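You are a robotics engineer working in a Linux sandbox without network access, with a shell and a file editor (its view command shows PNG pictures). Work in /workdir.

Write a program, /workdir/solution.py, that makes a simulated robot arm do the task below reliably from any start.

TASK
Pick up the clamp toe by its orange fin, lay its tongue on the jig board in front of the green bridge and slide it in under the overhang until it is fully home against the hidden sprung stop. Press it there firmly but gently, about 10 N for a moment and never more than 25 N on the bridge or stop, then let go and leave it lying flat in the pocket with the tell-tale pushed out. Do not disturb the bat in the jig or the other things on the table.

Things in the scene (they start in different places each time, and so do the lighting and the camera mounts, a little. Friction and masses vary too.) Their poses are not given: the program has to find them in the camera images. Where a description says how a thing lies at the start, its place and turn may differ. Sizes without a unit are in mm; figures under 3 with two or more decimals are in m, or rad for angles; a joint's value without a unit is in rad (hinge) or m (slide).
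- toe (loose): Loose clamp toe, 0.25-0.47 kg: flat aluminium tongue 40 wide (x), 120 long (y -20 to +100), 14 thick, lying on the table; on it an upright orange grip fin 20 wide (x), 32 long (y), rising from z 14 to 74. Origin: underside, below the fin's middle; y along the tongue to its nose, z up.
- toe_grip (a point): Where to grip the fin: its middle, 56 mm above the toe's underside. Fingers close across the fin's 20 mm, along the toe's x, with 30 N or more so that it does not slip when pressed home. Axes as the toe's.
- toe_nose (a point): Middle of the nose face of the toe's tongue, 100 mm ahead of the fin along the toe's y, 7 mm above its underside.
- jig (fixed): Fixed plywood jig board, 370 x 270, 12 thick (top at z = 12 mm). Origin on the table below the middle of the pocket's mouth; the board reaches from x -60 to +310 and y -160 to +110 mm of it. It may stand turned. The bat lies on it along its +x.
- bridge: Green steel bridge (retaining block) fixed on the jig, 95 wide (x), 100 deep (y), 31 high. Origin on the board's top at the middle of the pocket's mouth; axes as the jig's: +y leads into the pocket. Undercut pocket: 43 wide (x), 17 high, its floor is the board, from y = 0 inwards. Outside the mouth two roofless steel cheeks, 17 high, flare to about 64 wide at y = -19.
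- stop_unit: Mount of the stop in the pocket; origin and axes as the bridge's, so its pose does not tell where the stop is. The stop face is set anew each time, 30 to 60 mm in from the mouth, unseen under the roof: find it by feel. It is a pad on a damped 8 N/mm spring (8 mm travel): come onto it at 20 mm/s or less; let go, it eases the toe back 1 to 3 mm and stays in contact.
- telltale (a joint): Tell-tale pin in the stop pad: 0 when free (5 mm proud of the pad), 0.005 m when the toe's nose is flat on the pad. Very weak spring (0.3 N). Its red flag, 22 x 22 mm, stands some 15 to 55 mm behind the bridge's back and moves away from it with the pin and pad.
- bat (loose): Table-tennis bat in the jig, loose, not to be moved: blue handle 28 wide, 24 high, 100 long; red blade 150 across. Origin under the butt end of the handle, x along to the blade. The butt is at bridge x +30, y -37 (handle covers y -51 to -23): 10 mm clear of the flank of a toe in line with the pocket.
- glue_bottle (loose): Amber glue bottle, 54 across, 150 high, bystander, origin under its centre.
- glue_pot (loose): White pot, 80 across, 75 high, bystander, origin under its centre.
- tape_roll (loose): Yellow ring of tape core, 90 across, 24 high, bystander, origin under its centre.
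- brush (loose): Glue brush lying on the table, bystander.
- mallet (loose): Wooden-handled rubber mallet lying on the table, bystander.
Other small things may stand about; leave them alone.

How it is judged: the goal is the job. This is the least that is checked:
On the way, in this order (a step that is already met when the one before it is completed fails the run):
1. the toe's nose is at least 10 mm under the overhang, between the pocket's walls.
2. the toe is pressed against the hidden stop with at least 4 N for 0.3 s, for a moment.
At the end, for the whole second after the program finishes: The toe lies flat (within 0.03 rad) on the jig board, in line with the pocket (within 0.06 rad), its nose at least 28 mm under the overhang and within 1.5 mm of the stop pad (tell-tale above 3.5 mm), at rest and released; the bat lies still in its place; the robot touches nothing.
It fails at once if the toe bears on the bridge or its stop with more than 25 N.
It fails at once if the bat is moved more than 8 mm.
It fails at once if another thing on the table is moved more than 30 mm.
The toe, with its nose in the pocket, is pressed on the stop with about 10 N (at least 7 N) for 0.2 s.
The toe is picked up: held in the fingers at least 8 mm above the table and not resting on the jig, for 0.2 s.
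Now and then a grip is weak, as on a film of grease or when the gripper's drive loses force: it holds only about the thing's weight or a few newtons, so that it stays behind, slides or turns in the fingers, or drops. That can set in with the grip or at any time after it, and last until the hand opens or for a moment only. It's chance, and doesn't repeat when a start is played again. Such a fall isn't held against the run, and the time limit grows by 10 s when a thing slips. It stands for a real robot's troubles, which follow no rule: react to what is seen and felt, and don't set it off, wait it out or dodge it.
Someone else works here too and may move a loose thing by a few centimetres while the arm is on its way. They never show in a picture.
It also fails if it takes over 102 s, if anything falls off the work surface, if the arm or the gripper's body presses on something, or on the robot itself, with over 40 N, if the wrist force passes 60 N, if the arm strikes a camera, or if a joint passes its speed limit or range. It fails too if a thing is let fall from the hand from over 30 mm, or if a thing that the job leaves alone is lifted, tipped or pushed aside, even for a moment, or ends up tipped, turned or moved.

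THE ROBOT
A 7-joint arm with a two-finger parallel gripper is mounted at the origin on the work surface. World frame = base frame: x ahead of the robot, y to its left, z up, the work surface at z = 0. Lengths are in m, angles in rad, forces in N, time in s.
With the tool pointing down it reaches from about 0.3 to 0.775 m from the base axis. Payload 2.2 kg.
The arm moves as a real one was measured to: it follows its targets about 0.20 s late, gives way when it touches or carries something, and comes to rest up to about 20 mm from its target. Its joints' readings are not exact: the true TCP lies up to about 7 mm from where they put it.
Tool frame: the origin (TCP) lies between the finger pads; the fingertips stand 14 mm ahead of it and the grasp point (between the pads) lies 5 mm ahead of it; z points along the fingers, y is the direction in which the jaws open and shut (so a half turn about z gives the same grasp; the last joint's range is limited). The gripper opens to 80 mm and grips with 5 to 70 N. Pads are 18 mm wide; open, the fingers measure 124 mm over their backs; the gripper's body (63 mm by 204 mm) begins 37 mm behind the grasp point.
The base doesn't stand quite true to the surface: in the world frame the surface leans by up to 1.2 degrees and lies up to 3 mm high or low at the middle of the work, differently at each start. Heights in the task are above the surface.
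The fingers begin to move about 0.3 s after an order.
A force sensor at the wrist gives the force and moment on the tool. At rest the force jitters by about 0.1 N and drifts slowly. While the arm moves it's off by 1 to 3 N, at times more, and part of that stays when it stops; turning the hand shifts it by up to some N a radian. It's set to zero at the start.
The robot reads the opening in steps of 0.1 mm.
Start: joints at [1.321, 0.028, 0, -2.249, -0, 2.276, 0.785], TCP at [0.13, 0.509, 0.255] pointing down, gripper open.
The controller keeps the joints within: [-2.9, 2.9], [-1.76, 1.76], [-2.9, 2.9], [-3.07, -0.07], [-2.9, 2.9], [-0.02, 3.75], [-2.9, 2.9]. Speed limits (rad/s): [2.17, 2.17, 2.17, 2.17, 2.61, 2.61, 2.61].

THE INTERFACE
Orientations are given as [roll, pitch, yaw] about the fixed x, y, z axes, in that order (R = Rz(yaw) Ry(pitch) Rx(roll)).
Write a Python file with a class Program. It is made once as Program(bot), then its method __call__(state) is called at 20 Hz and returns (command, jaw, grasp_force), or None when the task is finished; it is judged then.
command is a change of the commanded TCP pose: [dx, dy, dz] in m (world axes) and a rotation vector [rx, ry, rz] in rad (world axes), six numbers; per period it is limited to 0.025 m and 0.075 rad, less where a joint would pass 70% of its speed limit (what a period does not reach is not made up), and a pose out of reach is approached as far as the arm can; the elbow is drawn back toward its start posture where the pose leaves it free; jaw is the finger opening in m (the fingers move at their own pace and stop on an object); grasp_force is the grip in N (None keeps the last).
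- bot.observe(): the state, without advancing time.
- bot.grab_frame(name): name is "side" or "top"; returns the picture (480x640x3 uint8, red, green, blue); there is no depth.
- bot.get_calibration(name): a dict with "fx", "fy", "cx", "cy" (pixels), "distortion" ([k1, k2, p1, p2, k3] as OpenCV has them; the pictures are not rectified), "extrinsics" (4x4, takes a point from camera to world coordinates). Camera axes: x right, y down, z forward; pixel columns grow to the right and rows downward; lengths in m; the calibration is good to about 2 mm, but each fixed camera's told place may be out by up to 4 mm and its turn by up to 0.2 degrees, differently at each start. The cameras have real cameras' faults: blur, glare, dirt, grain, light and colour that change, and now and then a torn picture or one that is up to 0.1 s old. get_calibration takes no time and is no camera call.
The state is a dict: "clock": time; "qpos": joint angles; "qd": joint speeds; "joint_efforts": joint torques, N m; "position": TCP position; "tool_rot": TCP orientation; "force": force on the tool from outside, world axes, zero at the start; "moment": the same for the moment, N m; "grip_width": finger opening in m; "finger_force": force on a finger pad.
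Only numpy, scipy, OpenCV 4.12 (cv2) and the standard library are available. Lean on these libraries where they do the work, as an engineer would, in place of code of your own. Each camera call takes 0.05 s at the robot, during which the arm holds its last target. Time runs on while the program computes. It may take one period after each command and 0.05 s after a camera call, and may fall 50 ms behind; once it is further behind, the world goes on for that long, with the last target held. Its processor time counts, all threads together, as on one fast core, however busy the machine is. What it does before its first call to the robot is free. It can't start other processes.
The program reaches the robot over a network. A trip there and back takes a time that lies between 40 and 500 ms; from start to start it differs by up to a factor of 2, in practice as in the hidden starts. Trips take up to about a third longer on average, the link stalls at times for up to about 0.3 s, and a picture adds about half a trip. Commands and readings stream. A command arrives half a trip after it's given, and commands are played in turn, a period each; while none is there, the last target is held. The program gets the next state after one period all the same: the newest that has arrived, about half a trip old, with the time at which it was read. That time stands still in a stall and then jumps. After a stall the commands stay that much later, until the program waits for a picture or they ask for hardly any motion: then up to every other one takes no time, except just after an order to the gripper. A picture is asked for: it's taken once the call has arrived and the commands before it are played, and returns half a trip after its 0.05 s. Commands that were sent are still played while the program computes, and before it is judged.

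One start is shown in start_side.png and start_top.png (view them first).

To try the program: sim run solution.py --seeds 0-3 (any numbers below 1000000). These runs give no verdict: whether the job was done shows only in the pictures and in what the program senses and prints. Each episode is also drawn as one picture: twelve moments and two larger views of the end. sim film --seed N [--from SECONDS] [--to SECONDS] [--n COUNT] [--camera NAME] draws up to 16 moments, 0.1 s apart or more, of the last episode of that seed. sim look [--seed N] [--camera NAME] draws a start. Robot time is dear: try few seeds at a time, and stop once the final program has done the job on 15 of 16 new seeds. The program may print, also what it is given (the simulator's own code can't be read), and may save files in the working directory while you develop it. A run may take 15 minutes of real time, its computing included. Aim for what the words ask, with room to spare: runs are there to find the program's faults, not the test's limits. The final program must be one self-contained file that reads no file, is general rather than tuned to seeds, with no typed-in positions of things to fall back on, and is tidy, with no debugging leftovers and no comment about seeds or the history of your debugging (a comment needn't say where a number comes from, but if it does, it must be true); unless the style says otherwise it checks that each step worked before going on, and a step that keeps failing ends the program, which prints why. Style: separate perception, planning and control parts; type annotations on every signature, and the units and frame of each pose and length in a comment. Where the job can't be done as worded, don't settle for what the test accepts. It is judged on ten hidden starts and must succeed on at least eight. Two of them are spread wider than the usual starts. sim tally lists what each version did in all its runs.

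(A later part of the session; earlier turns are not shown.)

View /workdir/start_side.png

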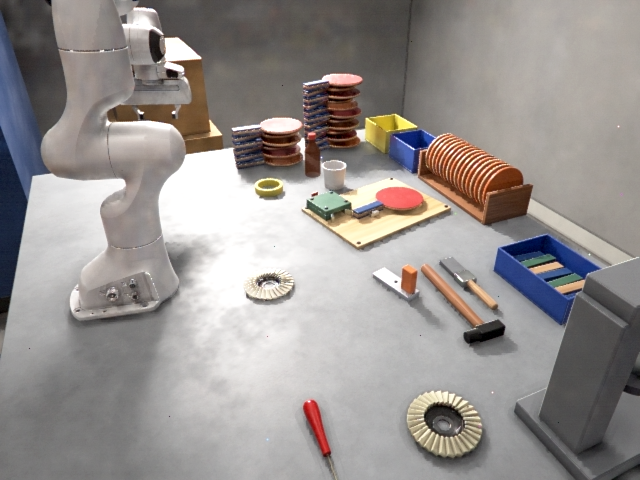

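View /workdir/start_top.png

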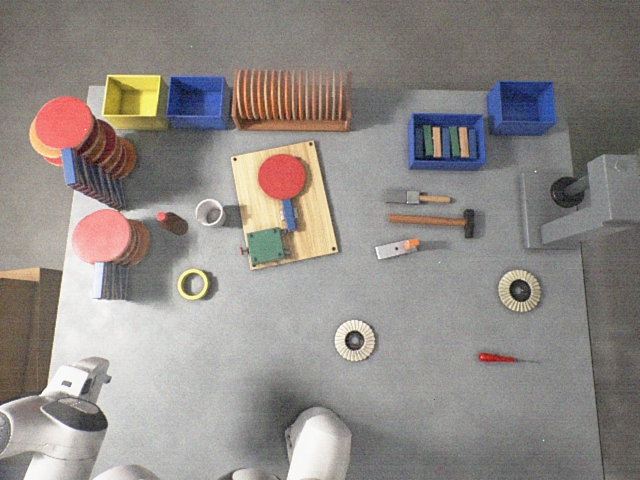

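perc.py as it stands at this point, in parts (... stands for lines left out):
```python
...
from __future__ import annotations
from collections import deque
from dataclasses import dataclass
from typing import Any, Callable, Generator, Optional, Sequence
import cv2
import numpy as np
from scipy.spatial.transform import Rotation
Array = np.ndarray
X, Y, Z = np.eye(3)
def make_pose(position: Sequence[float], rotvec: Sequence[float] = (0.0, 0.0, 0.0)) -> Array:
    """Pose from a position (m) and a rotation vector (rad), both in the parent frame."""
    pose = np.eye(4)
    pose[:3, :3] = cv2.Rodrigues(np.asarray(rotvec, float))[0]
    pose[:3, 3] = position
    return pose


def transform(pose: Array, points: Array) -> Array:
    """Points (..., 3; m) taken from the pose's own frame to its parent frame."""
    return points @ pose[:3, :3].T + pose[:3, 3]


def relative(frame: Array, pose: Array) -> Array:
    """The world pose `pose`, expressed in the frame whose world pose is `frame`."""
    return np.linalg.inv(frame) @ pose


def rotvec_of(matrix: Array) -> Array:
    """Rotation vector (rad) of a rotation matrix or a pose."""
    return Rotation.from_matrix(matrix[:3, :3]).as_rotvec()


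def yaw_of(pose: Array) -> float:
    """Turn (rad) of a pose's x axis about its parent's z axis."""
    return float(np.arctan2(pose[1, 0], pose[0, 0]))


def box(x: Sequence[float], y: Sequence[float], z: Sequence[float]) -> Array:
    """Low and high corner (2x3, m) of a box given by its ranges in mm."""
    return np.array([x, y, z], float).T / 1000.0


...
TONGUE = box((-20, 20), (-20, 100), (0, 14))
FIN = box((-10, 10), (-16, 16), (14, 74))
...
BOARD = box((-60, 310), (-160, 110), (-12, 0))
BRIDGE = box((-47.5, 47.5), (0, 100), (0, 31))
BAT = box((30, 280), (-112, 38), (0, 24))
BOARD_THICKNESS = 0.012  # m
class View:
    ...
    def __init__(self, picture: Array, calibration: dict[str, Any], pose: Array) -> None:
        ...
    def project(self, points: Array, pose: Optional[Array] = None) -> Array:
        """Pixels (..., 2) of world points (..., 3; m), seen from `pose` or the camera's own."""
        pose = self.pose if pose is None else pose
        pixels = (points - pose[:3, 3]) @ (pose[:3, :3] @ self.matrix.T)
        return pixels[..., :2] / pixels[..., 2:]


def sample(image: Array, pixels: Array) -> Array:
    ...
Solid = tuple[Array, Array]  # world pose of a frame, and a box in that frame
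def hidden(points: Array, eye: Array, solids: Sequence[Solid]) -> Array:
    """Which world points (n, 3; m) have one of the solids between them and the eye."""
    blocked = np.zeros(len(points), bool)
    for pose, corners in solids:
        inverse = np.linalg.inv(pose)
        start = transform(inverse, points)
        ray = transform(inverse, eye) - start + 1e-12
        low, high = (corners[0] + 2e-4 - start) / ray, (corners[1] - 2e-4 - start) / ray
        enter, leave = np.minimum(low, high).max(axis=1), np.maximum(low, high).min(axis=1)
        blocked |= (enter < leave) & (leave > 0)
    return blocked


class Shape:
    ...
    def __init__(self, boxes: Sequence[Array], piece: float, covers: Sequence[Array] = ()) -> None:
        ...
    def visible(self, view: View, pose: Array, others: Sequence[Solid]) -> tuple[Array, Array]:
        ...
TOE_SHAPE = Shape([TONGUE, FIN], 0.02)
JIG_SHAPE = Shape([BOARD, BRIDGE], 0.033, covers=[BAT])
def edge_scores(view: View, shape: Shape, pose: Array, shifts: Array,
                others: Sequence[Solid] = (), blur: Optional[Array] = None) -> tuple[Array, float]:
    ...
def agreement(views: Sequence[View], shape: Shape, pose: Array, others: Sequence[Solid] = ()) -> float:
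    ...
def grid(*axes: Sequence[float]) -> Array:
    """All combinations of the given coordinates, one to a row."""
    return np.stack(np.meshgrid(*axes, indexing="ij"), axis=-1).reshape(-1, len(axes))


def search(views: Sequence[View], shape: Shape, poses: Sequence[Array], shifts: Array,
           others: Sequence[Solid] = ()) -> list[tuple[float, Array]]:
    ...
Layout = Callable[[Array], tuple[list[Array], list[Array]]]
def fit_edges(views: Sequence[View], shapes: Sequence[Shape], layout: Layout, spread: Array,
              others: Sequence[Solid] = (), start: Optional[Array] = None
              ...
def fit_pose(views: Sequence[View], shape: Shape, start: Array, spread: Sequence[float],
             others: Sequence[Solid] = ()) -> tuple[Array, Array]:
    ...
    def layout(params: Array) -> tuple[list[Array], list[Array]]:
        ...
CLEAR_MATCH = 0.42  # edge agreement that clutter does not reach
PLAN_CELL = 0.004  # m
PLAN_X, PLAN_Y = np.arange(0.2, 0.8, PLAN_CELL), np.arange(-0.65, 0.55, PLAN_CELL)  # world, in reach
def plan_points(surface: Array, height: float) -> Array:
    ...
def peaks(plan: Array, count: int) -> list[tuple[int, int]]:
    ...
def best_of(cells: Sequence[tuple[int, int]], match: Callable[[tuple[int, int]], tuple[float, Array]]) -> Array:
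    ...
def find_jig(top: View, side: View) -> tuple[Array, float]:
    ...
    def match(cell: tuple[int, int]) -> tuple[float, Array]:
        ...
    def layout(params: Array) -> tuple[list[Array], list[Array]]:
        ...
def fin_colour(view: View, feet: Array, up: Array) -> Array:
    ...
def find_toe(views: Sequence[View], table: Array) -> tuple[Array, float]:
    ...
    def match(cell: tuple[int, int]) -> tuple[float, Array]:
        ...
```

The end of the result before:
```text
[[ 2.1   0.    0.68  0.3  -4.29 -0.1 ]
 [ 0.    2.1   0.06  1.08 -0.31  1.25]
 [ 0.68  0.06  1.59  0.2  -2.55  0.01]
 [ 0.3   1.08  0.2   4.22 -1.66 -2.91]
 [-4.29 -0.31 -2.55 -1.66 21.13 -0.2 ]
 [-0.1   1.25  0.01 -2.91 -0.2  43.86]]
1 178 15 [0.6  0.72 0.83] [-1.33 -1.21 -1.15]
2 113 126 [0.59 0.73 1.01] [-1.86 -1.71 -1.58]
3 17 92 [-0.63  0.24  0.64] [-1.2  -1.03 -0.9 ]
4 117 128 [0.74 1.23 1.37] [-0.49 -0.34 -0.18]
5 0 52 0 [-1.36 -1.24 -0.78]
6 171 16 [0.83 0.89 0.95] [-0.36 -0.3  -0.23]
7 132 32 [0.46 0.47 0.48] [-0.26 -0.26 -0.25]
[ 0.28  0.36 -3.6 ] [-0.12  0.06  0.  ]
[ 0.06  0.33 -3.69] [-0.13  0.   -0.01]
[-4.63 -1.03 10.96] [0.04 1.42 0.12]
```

```bash
cd /workdir; cat > solution.py <<'E'
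"""Pick up the clamp toe, lay it on the jig and slide it home against the stop under the bridge.

Units are m, rad, N and s throughout. A pose is a 4x4 matrix that takes points from the frame
it is named after to the world (robot base) frame, unless its comment says otherwise.

Perception fits box models of the jig and the toe to the edges in the two cameras' pictures,
planning turns the poses into tool goals and paths, control makes the soft, late arm follow
them, and Program strings the steps together, checks each one and starts again after a slip.
"""
from __future__ import annotations

from collections import deque
from typing import Any, Callable, Iterator, Optional, Sequence

import cv2
import numpy as np
from scipy.spatial.transform import Rotation

Array = np.ndarray
State = dict[str, Any]
Solid = tuple[Array, Array]  # world pose of a frame, and a box in that frame
X, Y, Z = np.eye(3)
PERIOD = 0.05  # s


class StepFailed(Exception):
    """A step did not do what it should; the message says why."""


# ======================================================================================
# Geometry
# ======================================================================================

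def make_pose(position: Sequence[float], rotvec: Sequence[float] = (0.0, 0.0, 0.0)) -> Array:
    """Pose from a position (m) and a rotation vector (rad), both in the parent frame."""
    pose = np.eye(4)
    pose[:3, :3] = cv2.Rodrigues(np.asarray(rotvec, float))[0]
    pose[:3, 3] = position
    return pose


def transform(pose: Array, points: Array) -> Array:
    """Points (..., 3; m) taken from the pose's own frame to its parent frame."""
    return points @ pose[:3, :3].T + pose[:3, 3]


def relative(frame: Array, pose: Array) -> Array:
    """The world pose `pose`, expressed in the frame whose world pose is `frame`."""
    return np.linalg.inv(frame) @ pose


def rotvec_of(matrix: Array) -> Array:
    """Rotation vector (rad) of a rotation matrix or a pose."""
    return Rotation.from_matrix(matrix[:3, :3]).as_rotvec()


def twist_between(start: Array, end: Array) -> Array:
    """Shift (m) and rotation vector (rad), in world axes, from one world pose to another."""
    return np.r_[end[:3, 3] - start[:3, 3], rotvec_of(end[:3, :3] @ start[:3, :3].T)]


def displaced(pose: Array, twist: Array) -> Array:
    """World pose after a shift (m) and a turn (rad) about its own origin, in world axes."""
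    result = make_pose(pose[:3, 3] + twist[:3], twist[3:])
    result[:3, :3] = result[:3, :3] @ pose[:3, :3]
    return result


def yaw_of(pose: Array) -> float:
    """Turn (rad) of a pose's x axis about its parent's z axis."""
    return float(np.arctan2(pose[1, 0], pose[0, 0]))


def tilt_of(pose: Array) -> float:
    """Angle (rad) between a pose's z axis and its parent's."""
    return float(np.arccos(np.clip(pose[2, 2], -1.0, 1.0)))


def azimuth_of(pose: Array) -> float:
    """Bearing (rad) of a world pose's origin about the robot's base axis."""
    return float(np.arctan2(pose[1, 3], pose[0, 3]))


def grid(*axes: Sequence[float]) -> Array:
    """All combinations of the given coordinates, one to a row."""
    return np.stack(np.meshgrid(*axes, indexing="ij"), axis=-1).reshape(-1, len(axes))


def box(x: Sequence[float], y: Sequence[float], z: Sequence[float]) -> Array:
    """Low and high corner (2x3, m) of a box given by its ranges in mm."""
    return np.array([x, y, z], float).T / 1000.0


# Toe frame: origin on the underside below the fin, y to the nose, z up.
TONGUE = box((-20, 20), (-20, 100), (0, 14))
FIN = box((-10, 10), (-16, 16), (14, 74))
NOSE = np.array([0.0, 0.100, 0.0])  # m, middle of the nose's lower edge
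TOE_CENTRE_Y = 0.028  # m, rough centre of mass
TOE_WEIGHT = 3.5  # N, middle of its range
# Bridge frame: origin on the board's top at the middle of the mouth, y into the pocket, z up.
BOARD = box((-60, 310), (-160, 110), (-12, 0))
BRIDGE = box((-47.5, 47.5), (0, 100), (0, 31))
BAT = box((30, 280), (-112, 38), (0, 24))  # bounds of handle and blade together
TABLE = make_pose([0.0, 0.0, BOARD[0, 2]])  # the table's top
CHEEKS_Y = -0.019  # m, where the flared cheeks begin
# Tool frame: origin at the TCP, z along the fingers, y across the jaws. Bounds with a margin.
HAND = box((-36, 36), (-106, 106), (-250, -28))
SHUT_FINGERS = [box((-14, 14), (7, 38), (-32, 18)), box((-14, 14), (-38, -7), (-32, 18))]


# ======================================================================================
# Perception
# ======================================================================================

class View:
    """One rectified picture, its edge and colour maps, and the camera that took it."""

    def __init__(self, picture: Array, calibration: dict[str, Any], pose: Array) -> None:
        self.pose = pose  # camera in the world
        self.matrix = np.array([[calibration["fx"], 0.0, calibration["cx"]],
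                                [0.0, calibration["fy"], calibration["cy"]], [0.0, 0.0, 1.0]])
        maps = cv2.initUndistortRectifyMap(self.matrix, np.asarray(calibration["distortion"]), None,
                                           self.matrix, picture.shape[1::-1], cv2.CV_32FC1)
        self.image = cv2.remap(picture.astype(np.float32), *maps, cv2.INTER_CUBIC,
                               borderMode=cv2.BORDER_REPLICATE)
        smooth = np.maximum(cv2.GaussianBlur(self.image, (0, 0), 0.9), 0.0)
        gx, gy = (cv2.Sobel(smooth, cv2.CV_32F, *order, scale=1 / 8) for order in ((1, 0), (0, 1)))
        add = np.ones((1, 3), np.float32)
        xx, yy, xy = (cv2.transform(product, add) for product in (gx * gx, gy * gy, gx * gy))
        self.noise = float(np.sqrt(np.median((xx + yy)[::4, ::4]))) + 0.3  # grey levels per pixel
        # Edge direction as (cos, sin) of twice its angle, long on any clear edge, faint or strong.
        energy = xx + yy + (2.5 * self.noise) ** 2 + 0.5 * cv2.blur(xx + yy, (9, 9))
        self.direction = cv2.merge([(xx - yy) / energy, 2 * xy / energy])
        # The grey table fills most of the picture's lower part and sets the white balance.
        grey = np.median(smooth[smooth.shape[0] // 3::8, ::8].reshape(-1, 3), axis=0) + 1.0
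        red, green, blue = cv2.split(smooth * (grey.mean() / grey).astype(np.float32))
        level = red + green + blue + 30.0
        self.orange = np.maximum((red - 0.5 * (green + blue)) / level, 0.0)
        self.red = (red - green - np.maximum(green - blue, 0.0)) / level
        self.green = np.clip((green - np.maximum(red, blue - 0.03 * level)) / level, 0.0, 0.04)

    def project(self, points: Array, pose: Optional[Array] = None) -> Array:
        """Pixels (..., 2) of world points (..., 3; m), seen from `pose` or the camera's own."""
        pose = self.pose if pose is None else pose
        pixels = (points - pose[:3, 3]) @ (pose[:3, :3] @ self.matrix.T)
        return pixels[..., :2] / pixels[..., 2:]


def sample(image: Array, pixels: Array) -> Array:
    """Interpolated values of an image at an array (rows, columns, 2) of pixels."""
    return cv2.remap(image, pixels.astype(np.float32), None, cv2.INTER_LINEAR,
                     borderMode=cv2.BORDER_REPLICATE)


def hidden(points: Array, eye: Array, solids: Sequence[Solid]) -> Array:
    """Which world points (n, 3; m) have one of the solids between them and the eye."""
    blocked = np.zeros(len(points), bool)
    for pose, corners in solids:
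        inverse = np.linalg.inv(pose)
        start = transform(inverse, points)
        ray = transform(inverse, eye) - start + 1e-12
        low, high = (corners[0] + 2e-4 - start) / ray, (corners[1] - 2e-4 - start) / ray
        enter, leave = np.minimum(low, high).max(axis=1), np.maximum(low, high).min(axis=1)
        blocked |= (enter < leave) & (leave > 0)
    return blocked


class Shape:
    """A thing made of boxes, whose edges are cut into pieces about `piece` (m) long."""

    def __init__(self, boxes: Sequence[Array], piece: float, covers: Sequence[Array] = ()) -> None:
        self.boxes = [*boxes, *covers]  # own frame; covers hide edges but are not matched
        pieces, weights = [], []
        for corners in boxes:
            for axis in range(3):
                count = max(1, round((corners[1, axis] - corners[0, axis]) / piece))
                cuts = np.linspace(corners[0, axis] + 0.002, corners[1, axis] - 0.002, count + 1)
                for sides in np.ndindex(2, 2):
                    pick = np.insert(sides, axis, 0)
                    line = np.tile(corners[pick, range(3)], (count + 1, 1))
                    line[:, axis] = cuts
                    pieces += list(np.stack([line[:-1], line[1:]], axis=1))
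                    # Lower edges count less: shadows start there.
                    weights += [0.35 if axis < 2 and pick[2] == 0 else 1.0] * count
        self.pieces = np.array(pieces)  # (n, 2, 3) end points, m, own frame
        self.weights = np.array(weights)

    def visible(self, view: View, pose: Array, others: Sequence[Solid]) -> tuple[Array, Array]:
        """The pieces (own frame) that the view shows at this world pose, and their weights."""
        ends = transform(pose, self.pieces)
        solids = [(pose, corners) for corners in self.boxes] + list(others)
        blocked = hidden(ends.reshape(-1, 3), view.pose[:3, 3], solids).reshape(-1, 2).any(axis=1)
        length = np.linalg.norm(np.diff(view.project(ends), axis=1)[:, 0], axis=1)
        keep = ~blocked & (length > 2.0)
        return self.pieces[keep], self.weights[keep] * np.minimum(length[keep] / 6.0, 1.0)


TOE_SHAPE = Shape([TONGUE, FIN], 0.02)
JIG_SHAPE = Shape([BOARD, BRIDGE], 0.033, covers=[BAT])
Match = tuple[float, Array]  # edge agreement (up to about 0.7) and world pose
FAIR_MATCH = 0.32  # edge agreement above that of clutter
CLEAR_MATCH = 0.42  # edge agreement that ends a search


def agreement(views: Sequence[View], shape: Shape, pose: Array, others: Sequence[Solid] = (),
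              shifts: Array = np.zeros((1, 3))) -> Array:
    """How well the pictures bear out the shape's edges, for each world shift (n, 3; m) of the pose."""
    total, weight = np.zeros(len(shifts)), 1.0
    for view in views:
        pieces, weights = shape.visible(view, pose, others)
        if len(pieces) == 0:
            continue
        ends = transform(pose, pieces)
        along = np.diff(view.project(ends), axis=1)[:, 0]
        angle = 2 * np.arctan2(along[:, 0], -along[:, 1])
        wanted = weights[:, None] * np.stack([np.cos(angle), np.sin(angle)], axis=1)
        found = sample(view.direction, view.project(ends.mean(axis=1) + shifts[:, None]))
        total += found.reshape(len(shifts), -1) @ wanted.ravel()
        weight += weights.sum()
    return total / weight


def search(views: Sequence[View], shape: Shape, poses: Sequence[Array], shifts: Array,
           others: Sequence[Solid] = ()) -> Match:
    """The best of all world poses and world shifts (n, 3; m) of them."""
    scores = np.array([agreement(views, shape, pose, others, shifts) for pose in poses])
    which, shift = np.unravel_index(scores.argmax(), scores.shape)
    return float(scores.max()), make_pose(shifts[shift]) @ poses[which]


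def flat_shifts(frame: Array, reach: float, step: float) -> Array:
    """World vectors (n, 3; m) that fill a square of half-width `reach` in a frame's xy plane."""
    span = np.arange(-reach, reach + step / 2, step)
    return grid(span, span, [0.0]) @ frame[:3, :3].T


def edge_gaps(view: View, ends: Array, reach: float) -> tuple[Array, Array, Array]:
    """For line pieces (n, 2, 2; pixels): their normals, the way along them (pixels) to the
    picture's edge within about `reach` pixels, and how clear that edge is (0 to 1)."""
    offsets = np.arange(-6.0, 6.01, 0.25)
    along = ends[:, 1] - ends[:, 0]
    normal = along[:, ::-1] * (1, -1) / np.linalg.norm(along, axis=1, keepdims=True)
    line = ends[:, None, 0] + np.linspace(0.0, 1.0, 7)[:, None] * along[:, None]
    pixels = line[:, :, None] + offsets[:, None] * normal[:, None, None]
    profile = sample(view.image, pixels.reshape(len(ends), -1, 2)).reshape(*pixels.shape[:3], 3).mean(axis=1)
    slope, offsets = np.linalg.norm(profile[:, 4:] - profile[:, :-4], axis=2), offsets[2:-2]
    crest = np.zeros_like(slope)
    crest[:, 1:-1] = slope[:, 1:-1] * ((slope[:, 1:-1] >= slope[:, :-2]) & (slope[:, 1:-1] > slope[:, 2:]))
    best = (crest * np.exp(-0.5 * (offsets / reach) ** 2)).argmax(axis=1)
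    near = slope ** 2 * (np.abs(np.arange(len(offsets)) - best[:, None]) <= 3)
    height = crest[np.arange(len(best)), best]
    return normal, near @ offsets / (near.sum(axis=1) + 1e-9), (height / (height + 4.0 * view.noise)) ** 2


def fit_edges(views: Sequence[View], shape: Shape, layout: Callable[[Array], list[Array]],
              spread: Array, start: Array, others: Sequence[Solid] = ()) -> list[Array]:
    """Lay the shape's edges on the pictures' edges by robust least squares.

    `layout` maps parameters, expected to be zero give or take `spread`, to the world poses of
    the shape and of each view's camera. Returns the best layout near the parameters `start`."""
    params, nudge, pixel_noise = start, 1e-5, 0.5
    for reach in (2.0, 1.4, 1.0, 0.7, 0.7):  # pixels
        layouts = [layout(params)] + [layout(params + nudge * unit) for unit in np.eye(len(params))]
        rows = [np.zeros((0, len(params) + 2))]
        for camera, view in enumerate(views, start=1):
            pieces, weights = shape.visible(view, layouts[0][0], others)
            if len(pieces) == 0:
                continue
            ends = np.array([view.project(transform(poses[0], pieces), poses[camera]) for poses in layouts])
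            normal, gap, clarity = edge_gaps(view, ends[0], reach)
            slopes = ((ends[1:] - ends[0]).mean(axis=2) * normal).sum(axis=2).T / nudge
            rows.append(np.column_stack([gap, weights * clarity, slopes]))
        table = np.vstack(rows)
        gap, trust, jacobian = table[:, 0], table[:, 1], table[:, 2:]
        change = np.zeros(len(params))
        for _ in range(4):
            weight = trust / (1 + ((gap - jacobian @ change) / reach) ** 2) ** 2 / pixel_noise ** 2
            information = jacobian.T @ (weight[:, None] * jacobian) + np.diag(spread ** -2.0)
            change = np.linalg.solve(information, jacobian.T @ (weight * gap) - params / spread ** 2)
        params = params + change
    return layout(params)


def fit_pose(views: Sequence[View], shape: Shape, start: Array, spread: Sequence[float],
             others: Sequence[Solid] = ()) -> Match:
    """Refine a world pose that is good to `spread`: x, y, z (m) and turns (rad), own axes."""
    def layout(params: Array) -> list[Array]:
        return [start @ make_pose(params[:3], params[3:]), *(view.pose for view in views)]

    pose = fit_edges(views, shape, layout, np.array(spread), np.zeros(6), others)[0]
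    return float(agreement(views, shape, pose, others)[0]), pose


def plan_points(surface: Array, height: float) -> Array:
    """World points (rows, columns, 3; m), 4 mm apart, that cover the arm's reach in front of it,
    `height` (m) above the xy plane of the world pose `surface`."""
    xs, ys = np.arange(0.15, 0.8, 0.004), np.arange(-0.7, 0.6, 0.004)
    points = grid(xs, ys, [0.0]).reshape(len(xs), len(ys), 3)
    points[..., 2] = (height - (points - surface[:3, 3]) @ surface[:3, 2]) / surface[2, 2]
    return points


def best_match(plan: Array, points: Array, match: Callable[[Array], Match], count: int) -> Array:
    """World pose of the best match at the points of a plan's `count` highest peaks."""
    plan, best = plan.copy(), (-np.inf, np.eye(4))
    for _ in range(count):
        row, column = np.unravel_index(plan.argmax(), plan.shape)
        plan[max(row - 4, 0):row + 5, max(column - 4, 0):column + 5] = -np.inf
        best = max(best, match(points[row, column]), key=lambda result: result[0])
        if best[0] > CLEAR_MATCH:
            break
    return best[1]


def find_jig(top: View, side: View) -> Match:
    """The bridge's world pose. Also corrects both views' camera poses so that they agree."""
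    def match(point: Array) -> Match:
        mouth = make_pose([0.0, -BRIDGE[1, 1] / 2, -BRIDGE[1, 2]])  # from the middle of the roof
        poses = [make_pose(point, yaw * Z) @ mouth for yaw in np.radians(np.arange(-180, 180, 2))]
        return search([top], JIG_SHAPE, poses, flat_shifts(np.eye(4), 0.012, 0.003))

    roofs = plan_points(np.eye(4), BRIDGE[1, 2] - BOARD[0, 2])
    rough = best_match(cv2.blur(sample(top.green, top.project(roofs)), (23, 23)), roofs, match, 6)
    rough = fit_pose([top], JIG_SHAPE, rough, (0.01, 0.01, 0.004, 0.01, 0.01, 0.05))[1]
    # The cameras disagree by some pixels: the joint fit starts with that taken out.
    from_side = search([side], JIG_SHAPE, [rough], flat_shifts(side.pose, 0.018, 0.0015))[1]
    guess = [rough, top.pose, make_pose(rough[:3, 3] - from_side[:3, 3]) @ side.pose]
    nominal = [make_pose([*rough[:2, 3], -BOARD[0, 2]], yaw_of(rough) * Z), top.pose, side.pose]
    spread = np.array([0.05, 0.05, 0.003, 0.012, 0.012, 0.2] + 2 * ([0.0025] * 3 + [0.002] * 3))
    start = np.concatenate([np.r_[step[:3, 3], rotvec_of(step)] for step in map(relative, nominal, guess)])

    def layout(params: Array) -> list[Array]:
        return [pose @ make_pose(part[:3], part[3:]) for pose, part in zip(nominal, params.reshape(3, 6))]

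    bridge, top.pose, side.pose = fit_edges([top, side], JIG_SHAPE, layout, spread, start)
    return float(agreement([top, side], JIG_SHAPE, bridge)[0]), bridge


SOLE = grid(np.linspace(*TONGUE[:, 0], 5), np.linspace(*TONGUE[:, 1], 25), [0.0])  # m, toe frame
SLOPES = grid(np.linspace(-0.42, 0.42, 13), np.linspace(-0.3, 0.3, 31))  # rise along the toe's x, y


def resting_pose(bridge: Array, place: Array, yaw: float) -> Array:
    """World pose of a toe left on the table, the board or its rim, at a place (m) and a yaw (rad)
    in the bridge frame: the slope that brings its centre of mass lowest."""
    flat = make_pose([*place[:2], 0.0], yaw * Z)
    sole = transform(flat, SOLE)[:, :2]
    ground = np.where(((sole > BOARD[0, :2]) & (sole < BOARD[1, :2])).all(axis=1), 0.0, BOARD[0, 2])
    if np.ptp(ground) == 0:
        return bridge @ flat @ make_pose(ground[0] * Z)
    heights = (ground - SLOPES @ SOLE[:, :2].T).max(axis=1)
    best = (heights + SLOPES[:, 1] * TOE_CENTRE_Y).argmin()
    return bridge @ flat @ make_pose(heights[best] * Z, [SLOPES[best, 1], -SLOPES[best, 0], 0.0])


def fin_colour(view: View, feet: Array, heights: Sequence[float]) -> Array:
    """How much narrow orange there is at some heights (m) above the world points `feet`."""
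    contrast = cv2.morphologyEx(view.orange, cv2.MORPH_TOPHAT, np.ones((1, 25), np.uint8))
    return np.mean([np.sqrt(sample(contrast, view.project(feet + height * Z))) for height in heights], axis=0)


def settle_toe(views: Sequence[View], bridge: Array, rough: Array, others: Sequence[Solid]) -> Match:
    """Refine the rough world pose of a toe that rests on the table or the jig."""
    local = relative(bridge, rough)
    start = resting_pose(bridge, local[:3, 3], yaw_of(local))
    lean = 0.05 if tilt_of(relative(bridge, start)) > 0.01 else 0.005  # rad
    height = 0.003 if len(views) > 1 else 0.0005  # m; one view cannot tell height from distance
    return fit_pose(views, TOE_SHAPE, start, (0.01, 0.01, height, lean, lean, 0.1), others)


def find_toe(top: View, side: View, bridge: Array) -> Match:
    """The world pose of the toe, standing anywhere within reach."""
    others = [(bridge, BRIDGE)]

    def match(foot: Array) -> Match:
        place = transform(np.linalg.inv(bridge), foot)
        poses = [resting_pose(bridge, place, yaw) for yaw in np.radians(np.arange(-180, 180, 5))]
        return search([top, side], TOE_SHAPE, poses, flat_shifts(bridge, 0.012, 0.003), others)

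    feet, on_fin = plan_points(bridge @ TABLE, 0.0), (0.03, 0.045, 0.06, 0.07)
    colours = [fin_colour(top, feet, on_fin),
               fin_colour(side, feet, on_fin) - 0.7 * fin_colour(side, feet, [0.12])]
    plan = cv2.blur((np.min(colours, axis=0) + 0.5 * np.mean(colours, axis=0)).astype(np.float32), (3, 3))
    return settle_toe([top, side], bridge, best_match(plan, feet, match, 20), others)


def refind_toe(side: View, bridge: Array, toe: Array, tool: Array) -> Match:
    """The world pose of a toe last seen at `toe`, from the side alone, with the open hand above it."""
    others = [(bridge, BRIDGE), (tool, HAND)]
    score, pose = fit_pose([side], TOE_SHAPE, toe, (0.005, 0.005, 0.0005, 0.005, 0.005, 0.05), others)
    if score > CLEAR_MATCH and np.linalg.norm(twist_between(toe, pose) * (1, 1, 1, 0, 0, 0.1)) < 0.004:
        return score, toe
    poses = [toe @ make_pose([0, 0, 0], yaw * Z) for yaw in np.radians(np.arange(-40, 41, 4))]
    rough = search([side], TOE_SHAPE, poses, flat_shifts(bridge, 0.07, 0.0025), others)[1]
    return settle_toe([side], bridge, rough, others)


def find_held_toe(side: View, bridge: Array, expected: Array, tool: Array, doubt: Array) -> Match:
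    """The world pose of the toe in the hand; `doubt` (m, toe axes) is how far off it may be."""
    others = [(bridge, BRIDGE), (tool, HAND), *((tool, finger) for finger in SHUT_FINGERS)]
    shifts = grid(*(np.linspace(-reach, reach, 1 + 2 * int(reach / 0.0012)) if reach > 0.0012 else [0.0]
                    for reach in doubt)) @ expected[:3, :3].T
    rough = search([side], TOE_SHAPE, [expected], shifts, others)[1]
    offset = relative(expected, rough)[:3, 3]

    def layout(params: Array) -> list[Array]:
        return [expected @ make_pose(params[:3], params[3:]), side.pose]

    spread = np.r_[doubt / 2, 0.01, 0.01, 0.015]
    pose = fit_edges([side], TOE_SHAPE, layout, spread, np.r_[offset, 0, 0, 0], others)[0]
    return float(agreement([side], TOE_SHAPE, pose, others)[0]), pose


def flag_travel(before: View, after: View, bridge: Array) -> Optional[float]:
    """How far (m) the tell-tale's red flag has moved away from the bridge between two top views,
    or None if it cannot be made out."""
    step, half = 0.00025, 32  # m between samples, and samples to each side of the flag
    ys = BRIDGE[1, 1] + np.arange(0.0, 0.09, step)
    strip = transform(bridge, grid(np.linspace(-0.008, 0.008, 7), ys, [BRIDGE[1, 2]]).reshape(7, -1, 3))
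    first, second = (sample(view.red, view.project(strip)).mean(axis=0, keepdims=True)
                     for view in (before, after))
    ridge = cv2.morphologyEx(first, cv2.MORPH_TOPHAT, np.ones((1, 2 * half), np.uint8))[0]
    at = int((ridge * ((ys > BRIDGE[1, 1] + 0.011) & (ys < BRIDGE[1, 1] + 0.064))).argmax())
    if ridge[at] < 0.02:
        return None
    fit = cv2.matchTemplate(second[:, at - half - 12:at + half + 48], first[:, at - half:at + half],
                            cv2.TM_CCOEFF_NORMED)[0]
    return (int(fit.argmax()) - 12) * step if fit.max() > 0.8 else None


class Eyes:
    """Takes the pictures, and takes them again when one cannot be made sense of."""

    def __init__(self, bot: Any) -> None:
        self.bot = bot
        self.calibration = {name: bot.get_calibration(name) for name in ("top", "side")}
        self.cameras = {name: np.array(told["extrinsics"]) for name, told in self.calibration.items()}
        self.latest: dict[str, View] = {}

    def look(self, names: Sequence[str], find: Callable[..., Match], what: str, tries: int = 3) -> Array:
        """World pose that `find` gets out of fresh views from the named cameras."""
        for _ in range(tries):
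            for name in names:
                self.latest[name] = View(self.bot.grab_frame(name), self.calibration[name], self.cameras[name])
            score, pose = find(*(self.latest[name] for name in names))
            if score > FAIR_MATCH:
                return pose
        raise StepFailed(f"cannot see {what}")

    def locate_jig(self) -> Array:
        """World pose of the bridge; later views use the camera poses corrected on the jig."""
        bridge = self.look(("top", "side"), find_jig, "the jig")
        self.cameras = {name: view.pose for name, view in self.latest.items()}
        return bridge

    def locate_toe(self, bridge: Array, fresh: bool) -> Array:
        """World pose of the toe at rest; unless `fresh`, the latest views are tried first."""
        if not fresh:
            score, toe = find_toe(self.latest["top"], self.latest["side"], bridge)
            if score > FAIR_MATCH:
                return toe
        return self.look(("top", "side"), lambda top, side: find_toe(top, side, bridge), "the toe upright", 2)


# ======================================================================================
# Planning
# ======================================================================================

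GRIP_HEIGHT = 0.056  # m, grasp point above the toe's underside
GRASP_AHEAD = 0.005  # m, grasp point ahead of the TCP
HOVER = 0.050  # m, open hand above its grasp; the fingertips then clear the fin
CARRY_HEIGHT = 0.022  # m, toe's underside above the board's top
LAY_NOSE = np.array([-0.002, -0.042, 0.0])  # m, bridge frame: before the cheeks, shy of the bat
NOSE_DOWN = 0.010  # rad; the nose rides on the board and so passes under the roof
Path = Callable[[float], Array]  # world pose of the tool at a share (0 to 1) of the way


def wrist_angle(tool: Array) -> float:
    """Rough angle (rad) of the last joint with the tool pointing down at a world pose."""
    return float((np.pi / 4 + azimuth_of(tool) - yaw_of(tool) + np.pi) % (2 * np.pi) - np.pi)


def choose_grasp(toe: Array, bridge: Array) -> Array:
    """Tool pose in the toe frame: of the two ways round, the one that best suits the last joint."""
    grasps = [make_pose((GRIP_HEIGHT + GRASP_AHEAD) * Z, np.pi * (X + sign * Y) / np.sqrt(2)) for sign in (1, -1)]
    return min(grasps, key=lambda grasp: abs(wrist_angle(toe @ grasp)) + abs(wrist_angle(bridge @ grasp)))


def toe_in_lane(bridge: Array, nose: Array) -> Array:
    """World pose of a toe in line with the pocket, its nose at a point (m) in the bridge frame."""
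    return bridge @ make_pose(nose, -NOSE_DOWN * X) @ make_pose(-NOSE)


def nose_of(bridge: Array, toe: Array) -> Array:
    """The nose (m, bridge frame) of a toe at a world pose."""
    return transform(relative(bridge, toe), NOSE)


def in_mouth(bridge: Array, toe: Array) -> bool:
    """Whether a toe at a world pose lies flat between the cheeks or in the pocket."""
    nose, local = nose_of(bridge, toe), relative(bridge, toe)
    return bool(nose[1] > CHEEKS_Y and abs(nose[0]) < 0.012 and abs(nose[2]) < 0.006 and abs(yaw_of(local)) < 0.4)


def straight(start: Array, end: Array) -> Path:
    """Straight path between two world poses."""
    twist = twist_between(start, end)
    return lambda share: displaced(start, share * twist)


def swing(start: Array, end: Array) -> Path:
    """Arc about the base between two world poses, at the higher one's height for most of the way."""
    turn = azimuth_of(end) - azimuth_of(start)
    spin = wrist_angle(start) - wrist_angle(end)  # rad about z, on top of the base's turn
    rest = twist_between(displaced(make_pose([0, 0, 0], turn * Z) @ start, np.r_[0, 0, 0, spin * Z]), end)

    def path(share: float) -> Array:
        pose = displaced(make_pose([0, 0, 0], share * turn * Z) @ start, np.r_[0, 0, 0, share * spin * Z])
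        height = rest[2] * (share ** 4 if rest[2] < 0 else 1 - (1 - share) ** 4)
        outward = make_pose([0, 0, 0], (share - 1) * turn * Z)[:2, :2] @ rest[:2]
        return displaced(pose, np.r_[share * outward, height, share * rest[3:]])

    return path


def timed(path: Path, speed: float) -> list[Array]:
    """World poses, one per period, that ease along a path at no more than `speed` (m/s)."""
    shares = np.linspace(0.0, 1.0, 21)
    eased = [path(share * share * (3 - 2 * share)) for share in shares]
    periods = 8.0
    for before, after in zip(eased, eased[1:]):
        twist = twist_between(before, after)
        turn = azimuth_of(after) - azimuth_of(before)
        seconds = max(np.linalg.norm(twist[:3]) / speed, np.linalg.norm(twist[3:]) / 0.8,
                      abs(turn) / 1.0, abs(turn - twist[5]) / 1.4)  # tool, first and last joint
        periods = max(periods, seconds / shares[1] / PERIOD)
    return [path(share * share * (3 - 2 * share)) for share in np.linspace(0.0, 1.0, int(periods) + 2)[1:]]


# ======================================================================================
# Control
# ======================================================================================

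# Modified Denavit-Hartenberg rows: a (m), d (m), alpha (rad).
LINKS = [(0.0, 0.333, 0.0), (0.0, 0.0, -np.pi / 2), (0.0, 0.316, np.pi / 2), (0.0825, 0.0, np.pi / 2),
         (-0.0825, 0.384, -np.pi / 2), (0.0, 0.0, np.pi / 2), (0.088, 0.107, np.pi / 2)]
# The arm acts as springs at the joints and at the flange, with dry friction in the joints.
JOINT_SPRINGS = np.diag([40.0, 30.0, 50.0, 25.0, 35.0, 25.0, 10.0])  # N m/rad
FLANGE_SPRINGS = np.diag([400.0] * 3 + [15.0] * 3)  # N/m, N m/rad
JOINT_FRICTION = np.array([0.8, 1.0, 0.65, 0.65, 0.5, 0.5, 0.3])  # N m
GIVE = np.array([0.0021, 0.0021, 0.0016])  # m/N at the TCP, bridge axes
LATE = range(11, 21)  # periods from a command until its effect is read
ALL_AXES = np.eye(3)


def arm_model(joints: Array, tcp: Array) -> tuple[Array, Array]:
    """The TCP's Jacobian (6x7, world axes) and the joints' stiffness (7x7, N m/rad)."""
    frame, axes, origins = np.eye(4), [], []
    for (a, d, alpha), angle in zip(LINKS, joints):
        frame = frame @ make_pose(a * X, alpha * X) @ make_pose(d * Z, angle * Z)
        axes.append(frame[:3, 2])
        origins.append(frame[:3, 3])
    at_tcp, at_flange = (np.hstack([np.cross(axes, point - np.array(origins)), axes]).T
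                         for point in (tcp, origins[-1]))
    return at_tcp, JOINT_SPRINGS + at_flange.T @ FLANGE_SPRINGS @ at_flange


def dead_zone(value: Any, width: Any) -> Any:
    """What is left of a value, or of each in an array, beyond plus or minus `width`."""
    return value - np.clip(value, -width, width)


class Servo:
    """Leads the arm's target so that the tool itself, not its target, follows `goal`."""

    def __init__(self, state: State) -> None:
        self.forces: deque[Array] = deque(maxlen=5)
        self.tools: deque[Array] = deque(maxlen=7)
        self.read(state)
        self.goal = self.tool.copy()  # world pose wanted of the tool
        self.target = self.tool.copy()  # world pose commanded so far
        self.push = np.zeros(3)  # N, world axes: force wanted of the tool on what it holds or touches
        self.steered = ALL_AXES  # projector, world axes, onto the directions held in position
        self.trim = np.zeros(6)  # m and rad, world axes: integrated error
        self.sense = np.zeros(7)  # -1 to 1: the way in which each joint's friction is taken up
        self.goals = deque([self.goal] * LATE.stop, maxlen=LATE.stop)  # newest first

    def read(self, state: State) -> None:
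        """Take in the newest state."""
        self.state = state
        self.tool = make_pose(state["position"], Rotation.from_euler("xyz", state["tool_rot"]).as_rotvec())
        self.tools.append(self.tool)
        self.forces.append(np.asarray(state["force"]))
        self.force = np.mean(self.forces, axis=0)  # N, world axes, smoothed

    def error(self, goal: Array) -> Array:
        """Twist (m, rad; world axes) from the tool to a world pose, in the steered directions."""
        twist = twist_between(self.tool, goal)
        return np.r_[self.steered @ twist[:3], twist[3:]]

    def speed(self) -> float:
        """The tool's recent speed (m/s)."""
        way = np.linalg.norm(self.tools[-1][:3, 3] - self.tools[0][:3, 3])
        return float(way) / (PERIOD * (self.tools.maxlen - 1))

    def pending(self) -> Array:
        """Motion of the goal (m, world axes) whose effect has not been read yet."""
        return self.goal[:3, 3] - self.goals[LATE.stop - 2][:3, 3]

    def command(self) -> Array:
        """This period's change of the commanded pose (m, rad; world axes)."""
        jacobian, stiffness = arm_model(self.state["qpos"], self.tool[:3, 3])
        motion = twist_between(self.goals[0], self.goal)
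        self.goals.appendleft(self.goal)
        due = min((self.goals[age] for age in LATE),
                  key=lambda goal: np.linalg.norm(goal[:3, 3] - self.tool[:3, 3]))
        rush = np.linalg.norm(twist_between(self.goals[LATE[-1]], self.goals[LATE[0]]) * (1, 1, 1, 0.3, 0.3, 0.3))
        correction = 0.7 * PERIOD * dead_zone(self.error(due), np.array([0.0003] * 3 + [0.0015] * 3))
        correction /= 1 + (rush / 0.02) ** 2  # on a fast move the error is mostly lateness
        limit = np.array([0.025] * 3 + [0.07] * 3)
        self.trim = np.clip(self.trim + correction, -limit, limit)
        self.sense = np.clip(self.sense + np.linalg.pinv(jacobian) @ (motion + correction) / 0.002, -1, 1)
        torque = JOINT_FRICTION * self.sense + jacobian[:3].T @ self.push
        lead = jacobian @ np.linalg.solve(stiffness, torque) + self.trim
        step = twist_between(self.target, displaced(self.goal, lead))
        step /= max(1.0, np.linalg.norm(step[:3]) / 0.024, np.linalg.norm(step[3:]) / 0.06)
        self.target = displaced(self.target, step)
        return step


# ======================================================================================
# The task
# ======================================================================================

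Steps = Iterator[None]  # yields once per period
Guard = Optional[Callable[[], None]]  # raises StepFailed when a move must stop
OPEN, GRIP_FORCE = 0.08, 60.0  # m, N
FIN_WIDTHS = (0.017, 0.023)  # m, openings at which the fingers have the fin
BEARING = 4.5  # N, of the toe on the board while it slides
PRESS = 10.5  # N, of the toe on the stop
SLIDE_SPEED = 0.013  # m/s
STOP_DEPTHS = (0.023, 0.072)  # m, nose's depth at the stop, with room for the error in reading it
TIME_LIMIT = 102.0  # s
ATTEMPTS = 4


class Program:
    """Runs the task as a generator that is resumed once per period."""

    def __init__(self, bot: Any) -> None:
        self.eyes = Eyes(bot)
        self.servo: Servo
        self.steps: Optional[Steps] = None
        self.jaw = OPEN  # m
        self.bridge = np.eye(4)  # world pose
        self.park = np.eye(4)  # world pose of the tool that leaves both cameras a free view
        self.grasp = np.eye(4)  # tool in the toe frame, as planned
        self.hold = np.eye(4)  # tool, as the joints report it, in the frame of the toe as seen
        self.hanging = np.zeros(3)  # N, world axes: the sensor's reading with the toe held clear
        self.aloft = False  # whether the toe may be hanging in the fingers

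    def __call__(self, state: State) -> Optional[tuple[Array, float, float]]:
        if self.steps is None:
            self.servo, self.steps = Servo(state), self.run()
        self.servo.read(state)
        try:
            next(self.steps)
        except StopIteration:
            return None
        return self.servo.command(), self.jaw, GRIP_FORCE

    def run(self) -> Steps:
        """The whole job: after any failed step, put the toe down, look again and go on from there."""
        self.park = self.servo.tool.copy()
        try:
            self.bridge = self.eyes.locate_jig()
            toe = self.eyes.locate_toe(self.bridge, fresh=False)
            first_top = self.eyes.latest["top"]
            for attempt in range(1, ATTEMPTS + 1):
                pressed = False
                try:
                    yield from self.attempt(toe)
                    pressed = True
                except StepFailed as failure:
                    print(f"attempt {attempt} failed at {self.clock():.1f} s: {failure}")
                yield from self.let_go()
                if pressed and self.clock() > TIME_LIMIT - 10.0:
                    print("pressed home; no time is left to check it by camera")
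                    return
                yield from self.move(swing(self.servo.goal, self.park), 0.42)
                toe = self.eyes.locate_toe(self.bridge, fresh=True)
                if pressed:
                    fault = self.inspect(toe, first_top)
                    if fault is None:
                        return
                    print(f"attempt {attempt} failed at {self.clock():.1f} s: {fault}")
                    if self.clock() > TIME_LIMIT - 24.0:
                        raise StepFailed("no time is left to press again")
            raise StepFailed(f"{ATTEMPTS} attempts failed")
        except StepFailed as failure:
            print(f"giving up: {failure}")

    def attempt(self, toe: Array) -> Steps:
        """From the parked arm and the toe at a world pose to the toe pressed home."""
        yield from self.grip(toe)
        if not in_mouth(self.bridge, self.held_toe()):
            yield from self.lift()
            yield from self.carry()
            yield from self.lay_down()
        yield from self.slide_home()

    # ---- steps

    def grip(self, toe: Array) -> Steps:
        """Close the fingers on the fin of the toe, last seen at a world pose."""
        servo = self.servo
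        self.grasp = choose_grasp(toe, self.bridge)
        above = make_pose(HOVER * Z)
        yield from self.move(swing(servo.goal, above @ toe @ self.grasp), 0.42)
        yield from self.settle(0.004, 0.03)
        for _ in range(3):  # someone may have moved it meanwhile
            known, tool = toe, servo.tool
            toe = self.eyes.look(["side"], lambda side: refind_toe(side, self.bridge, known, tool),
                                 "the toe under the hand", 2)
            if np.linalg.norm(toe[:3, 3] - known[:3, 3]) < 0.006:
                break
            yield from self.move(straight(servo.goal, above @ toe @ self.grasp), 0.1)
            yield from self.settle(0.004, 0.03)
        guard = self.force_guard(8.0, "the fingers ran into something")
        yield from self.move(straight(servo.goal, toe @ self.grasp), 0.06, guard)
        yield from self.settle(0.0015, 0.01, guard)
        self.hanging = servo.force - TOE_WEIGHT * Z
        self.jaw = 0.0
        yield from self.until(lambda: servo.state["grip_width"] < FIN_WIDTHS[1], 3.0)
        yield from self.wait(0.4)
        self.check_width()
        # The fingers centre and square the fin; height, place along it and pitch stay as found.
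        found = relative(toe, servo.tool)
        pitch = rotvec_of(found[:3, :3] @ self.grasp[:3, :3].T)[0]
        self.hold = make_pose([0.0, *found[1:3, 3]], pitch * X + rotvec_of(np.eye(3)))
        self.hold[:3, :3] = self.hold[:3, :3] @ self.grasp[:3, :3]

    def lift(self) -> Steps:
        """Raise the toe, level, to the carrying height, and see that it came along."""
        local = relative(self.bridge, self.held_toe())
        raised = self.bridge @ make_pose([*local[:2, 3], CARRY_HEIGHT], yaw_of(local) * Z)
        self.aloft = True
        self.servo.push = TOE_WEIGHT * Z
        yield from self.move(straight(self.servo.goal, raised @ self.hold), 0.06, self.check_width)
        yield from self.settle(0.004, 0.03, self.check_width)
        self.sight_toe(np.array([0.012, 0.004, 0.002]))

    def carry(self) -> Steps:
        """Bring the toe in line with the pocket, and then slowly over the board to the laying place."""
        servo = self.servo
        guard = self.force_guard(8.0, "the toe ran into something")
        depth = np.clip(nose_of(self.bridge, self.held_toe())[1], BOARD[0, 1] - 0.025, BAT[0, 1] + 0.04)
        line_up = toe_in_lane(self.bridge, np.array([LAY_NOSE[0], depth, CARRY_HEIGHT]))
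        yield from self.move(straight(servo.goal, line_up @ self.hold), 0.18, guard)
        yield from self.settle(0.003, 0.02, guard)
        self.sight_toe(np.array([0.005, 0.005, 0.002]))
        over = toe_in_lane(self.bridge, LAY_NOSE + (CARRY_HEIGHT - 0.006) * Z)
        yield from self.move(straight(servo.goal, over @ self.hold), 0.07, guard)
        yield from self.settle(0.002, 0.01, guard)

    def lay_down(self) -> Steps:
        """Lower the toe on to the board, and see where exactly it lies."""
        self.hanging = self.servo.force
        yield from self.touch_down(0.03, self.check_width)
        height = nose_of(self.bridge, self.held_toe())[2]
        if abs(height) > 0.005:
            raise StepFailed(f"the toe touched {1000 * height:.0f} mm off the board's height: it has slipped")
        self.hold = make_pose(height * Z) @ self.hold
        self.sight_toe(np.array([0.005, 0.007, 0.001]))

    def slide_home(self) -> Steps:
        """Slide the toe in along the board, giving way to the walls, and press it on the stop."""
        servo, axes = self.servo, self.bridge[:3, :3]
        nose = nose_of(self.bridge, servo.goal @ np.linalg.inv(self.hold))
        yield from self.move(straight(servo.goal, toe_in_lane(self.bridge, nose) @ self.hold), 0.03)
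        servo.push = (TOE_WEIGHT - BEARING) * Z
        drags, steady = [], 0.0
        for _ in range(round(22.0 / PERIOD)):
            depth = nose_of(self.bridge, self.held_toe())[1]
            resistance = -self.contact()[1]
            if 0.002 < depth < STOP_DEPTHS[0] and servo.speed() > SLIDE_SPEED / 2:
                drags.append(resistance)
            drag = float(np.clip(np.median(drags), 0.0, 5.0)) if len(drags) > 8 else 1.5
            guided = depth > CHEEKS_Y / 2
            servo.steered = np.zeros((3, 3)) if guided else np.outer(axes[:, 0], axes[:, 0])
            velocity = self.yielding(PRESS + drag)
            if not guided:
                velocity[0] = np.clip(-3.0 * nose_of(self.bridge, servo.goal @ np.linalg.inv(self.hold))[0],
                                      -0.006, 0.006)
            self.advance(velocity)
            yield
            self.check_width()
            if depth > STOP_DEPTHS[1]:
                raise StepFailed("the hand went past the deepest stop: the toe has slipped")
            steady = steady + PERIOD if resistance > PRESS + drag - 1.2 and servo.speed() < 0.001 else 0.0
            if steady > (0.7 if depth > STOP_DEPTHS[0] else 2.5):
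                break
        else:
            raise StepFailed("the stop was not reached")
        if depth < STOP_DEPTHS[0]:
            yield from self.back_out()
            raise StepFailed(f"the toe jammed {1000 * depth:.0f} mm in")
        print(f"pressed on the stop {1000 * depth:.0f} mm in with {resistance - drag:.1f} N")
        for _ in range(round(1.2 / PERIOD)):  # ease off, so that the arm does not spring when it lets go
            self.advance(self.yielding(PRESS / 2))
            yield

    def back_out(self) -> Steps:
        """Draw a jammed toe back along the board to the laying place."""
        way = nose_of(self.bridge, self.servo.goal @ np.linalg.inv(self.hold))[1] - LAY_NOSE[1]
        yield from self.move(straight(self.servo.goal, make_pose(-way * self.bridge[:3, 1]) @ self.servo.goal), 0.04)
        yield from self.wait(1.0)

    def let_go(self) -> Steps:
        """Set the toe down if it hangs in the fingers, open them and rise clear of the fin."""
        servo = self.servo
        if self.aloft:
            yield from self.move(straight(servo.goal, servo.tool), 0.15)
            yield from self.wait(1.0)
            if servo.state["grip_width"] > FIN_WIDTHS[0]:
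                try:
                    yield from self.touch_down(0.045, None)
                except StepFailed as failure:
                    print(f"while setting the toe down: {failure}")
            self.aloft = False
        self.jaw = OPEN
        yield from self.until(lambda: servo.state["grip_width"] > 0.035, 2.5)
        servo.push, servo.steered = np.zeros(3), ALL_AXES
        clear = servo.tool.copy()
        clear[2, 3] = max(clear[2, 3], self.bridge[2, 3] + FIN[1, 2] + HOVER + 0.01)
        yield from self.move(straight(servo.goal, clear), 0.12)

    def inspect(self, toe: Array, first_top: View) -> Optional[str]:
        """What is wrong with the released toe at a world pose, or None if the job is done."""
        if not in_mouth(self.bridge, toe) or nose_of(self.bridge, toe)[1] < STOP_DEPTHS[0]:
            return "the toe is not in the pocket"
        skew = yaw_of(relative(self.bridge, toe))
        if abs(skew) > 0.055:
            return f"the toe lies {skew:.2f} rad askew"
        travel = flag_travel(first_top, self.eyes.latest["top"], self.bridge)
        if travel is None:
            print("the toe lies in the pocket; the tell-tale's flag cannot be made out")
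        elif travel < 0.003:
            return f"the tell-tale is only {1000 * travel:.1f} mm out"
        else:
            print(f"done: the toe lies in the pocket, {skew:.3f} rad askew, tell-tale {1000 * travel:.1f} mm out")
        return None

    # ---- sensing

    def clock(self) -> float:
        """Time (s) of the newest state."""
        return float(self.servo.state["clock"])

    def held_toe(self) -> Array:
        """World pose of the toe, if it has not slipped."""
        return self.servo.tool @ np.linalg.inv(self.hold)

    def contact(self) -> Array:
        """Force (N, bridge axes) of the surroundings on the held toe."""
        return (self.servo.force - self.hanging) @ self.bridge[:3, :3]

    def check_width(self) -> None:
        """Fail unless the fingers stand on the fin."""
        if not FIN_WIDTHS[0] < self.servo.state["grip_width"] < FIN_WIDTHS[1]:
            raise StepFailed("the fin is not between the fingers")

    def force_guard(self, limit: float, message: str) -> Callable[[], None]:
        """A guard against a change of force above `limit` (N), and against losing a held toe."""
        start = self.servo.force

        def guard() -> None:
            if np.linalg.norm(self.servo.force - start) > limit:
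                raise StepFailed(message)
            if self.aloft:
                self.check_width()

        return guard

    def sight_toe(self, doubt: Array) -> None:
        """Find the toe in the hand, within `doubt` (m, toe axes) of where it should be."""
        expected, tool = self.held_toe(), self.servo.tool
        toe = self.eyes.look(["side"], lambda side: find_held_toe(side, self.bridge, expected,
                                                                  expected @ self.grasp, doubt),
                             "the toe where the hand should hold it", 2)
        self.hold = relative(displaced(expected, np.r_[toe[:3, 3] - expected[:3, 3], 0, 0, 0]), tool)

    # ---- motion

    def wait(self, seconds: float) -> Steps:
        """Keep the goal for a time (s)."""
        yield from self.until(lambda: False, seconds)

    def until(self, done: Callable[[], bool], seconds: float, guard: Guard = None) -> Steps:
        """Keep the goal until `done`, but for no longer than `seconds`."""
        for _ in range(round(seconds / PERIOD)):
            if guard is not None:
                guard()
            if done():
                return
            yield

    def move(self, path: Path, speed: float, guard: Guard = None) -> Steps:
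        """Take the goal along a path at up to `speed` (m/s)."""
        for pose in timed(path, speed):
            if guard is not None:
                guard()
            self.servo.goal = pose
            yield

    def settle(self, distance: float, angle: float, guard: Guard = None) -> Steps:
        """Wait until the tool rests within a distance (m) and an angle (rad) of the goal."""
        def within(factor: float) -> bool:
            error = self.servo.error(self.servo.goal)
            return bool(np.linalg.norm(error[:3]) < factor * distance and np.linalg.norm(error[3:]) < factor * angle)

        yield from self.until(lambda: within(1.0) and self.servo.speed() < 0.004, 4.0, guard)
        if not within(4.0):
            raise StepFailed("the arm does not reach its goal")

    def advance(self, velocity: Array) -> None:
        """Move the goal for one period at a velocity (m/s, bridge axes)."""
        self.servo.goal = make_pose(self.bridge[:3, :3] @ velocity * PERIOD) @ self.servo.goal

    def yielding(self, thrust: float) -> Array:
        """Goal velocity (m/s, bridge axes) that brings the toe to bear on the board, to clear the
        walls and to push ahead with `thrust` (N). Motion still on its way counts as force."""
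        coming = self.contact() - (self.servo.pending() @ self.bridge[:3, :3]) / GIVE
        excess = dead_zone(coming - (0.0, -thrust, BEARING), np.array([1.2, 0.0, 0.8]))
        limit = np.array([0.006, SLIDE_SPEED, 0.015])
        return np.clip(np.array([1.0, 3.0, 1.5]) * GIVE * excess, -limit, limit)

    def touch_down(self, reach: float, guard: Guard) -> Steps:
        """Lower the held toe, by `reach` (m) at most, until it bears on what is below."""
        servo, up = self.servo, self.bridge[:3, 2]
        servo.steered = ALL_AXES - np.outer(up, up)
        lowest, steady = servo.tool[2, 3] - reach, 0.0
        while steady < 0.3:
            if guard is not None:
                guard()
            if servo.goal[2, 3] < lowest - GIVE[2] * BEARING:
                raise StepFailed("nothing was felt under the toe")
            bearing = self.contact()[2]
            self.advance(Z * (-0.012 if bearing < 1.5 else self.yielding(0.0)[2]))
            steady = steady + PERIOD if bearing > BEARING / 2 and servo.speed() < 0.003 else 0.0
            yield
        # From here on the push, not a goal below the surface, makes the toe bear.
        servo.goal = make_pose(up * (up @ (servo.tool - servo.goal)[:3, 3])) @ servo.goal
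        servo.push = (TOE_WEIGHT - BEARING) * Z
        self.aloft = False
        yield from self.wait(0.3)
E
cat > mkdev.py <<'E'
# builds dev.py = solution.py + logging wrapper
s=open('/workdir/solution.py').read()
s+='''
import pickle,time,sys
_P=Program
class _Bot:
    def __init__(s,b,p): s.b=b;s.p=p
    def get_calibration(s,n): return s.b.get_calibration(n)
    def grab_frame(s,n):
        f=s.b.grab_frame(n);s.p.pics.append((n,f,len(s.p.log)));return f
def _wrap(name):
    f=globals()[name]
    def g(*a):
        r=f(*a);P=_cur[0]
        extra=''
        if name=='find_held_toe':
            d=relative(a[2],r[1]);extra='d %s rot %s'%(np.round(d[:3,3]*1e3,1),np.round(np.degrees(rotvec_of(d)),1))
        if name=='refind_toe': extra=str(np.round(relative(a[2],r[1])[:3,3]*1e3,1))
        if name=='find_toe': extra='nose %s yaw %.1f tilt %.1f'%(np.round(nose_of(a[2],r[1])*1e3,1),np.degrees(yaw_of(relative(a[2],r[1]))),np.degrees(tilt_of(relative(a[2],r[1]))))
        print('  %.1f %s %.2f %s'%(P.clock(),name,r[0],extra))
        P.fits.append((name,len(P.pics),r,[x for x in a if not isinstance(x,View)]));return r
    globals()[name]=g
for _n in('find_jig','find_toe','refind_toe','find_held_toe'): _wrap(_n)
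_cur=[None]
class Program(_P):
    def __init__(s,bot):
        s.pics=[];s.log=[];s.fits=[];_cur[0]=s;super().__init__(_Bot(bot,s));s.fn='/workdir/data/r%d.pkl'%(time.time()*1000)
    def save(s):
        pickle.dump(dict(log=s.log,pics=s.pics,fits=s.fits,cal=s.eyes.calibration,cams=s.eyes.cameras,b=s.bridge),open(s.fn,'wb'))
    def __call__(s,st):
        r=super().__call__(st)
        g=s.steps;names=[]
        while g is not None and hasattr(g,'gi_code'): names.append(g.gi_code.co_name);g=g.gi_yieldfrom
        v=s.servo
        s.log.append(dict(st=st,tag='/'.join(n for n in names if n not in('run','attempt')),goal=v.goal,tool=v.tool,target=v.target,hold=s.hold,hang=s.hanging,trim=v.trim,sense=v.sense))
        if r is None or len(s.log)%300==0: s.save()
        if r is None: print(s.fn)
        return r
'''
open('/workdir/dev.py','w').write(s)
E
cat > lg.py <<'E'
import pickle,sys,glob
from solution import *
np.set_printoptions(precision=1,suppress=True,linewidth=220,formatter={'float':lambda x:'%6.1f'%x})
f=sys.argv[1];f=f if 'pkl' in f else sorted(glob.glob('data/r*.pkl'))[int(f)]
d=pickle.load(open(f,'rb'));b=d['b'];R=b[:3,:3];n=int(sys.argv[2]);t0=float(sys.argv[3]) if len(sys.argv)>3 else 0;t1=float(sys.argv[4]) if len(sys.argv)>4 else 200
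last=''
for i,l in enumerate(d['log']):
    st=l['st']
    if (i%n==0 or l['tag']!=last) and t0<=st['clock']<=t1:
        H=np.linalg.inv(l['hold']);toe=l['tool']@H
        print('%5.1f %-22s'%(st['clock'],l['tag'][:22]),'goal',nose_of(b,l['goal']@H)*1e3,'is',nose_of(b,toe)*1e3,'rot',np.degrees(twist_between(l['goal'],l['tool'])[3:]@R),'F',(st['force']-l['hang'])@R,'%.1f %.0f'%(st['grip_width']*1e3,st['finger_force']))
    last=l['tag']
E
python3 mkdev.py; sim run dev.py --seeds 1; python3 lg.py -1 8
```

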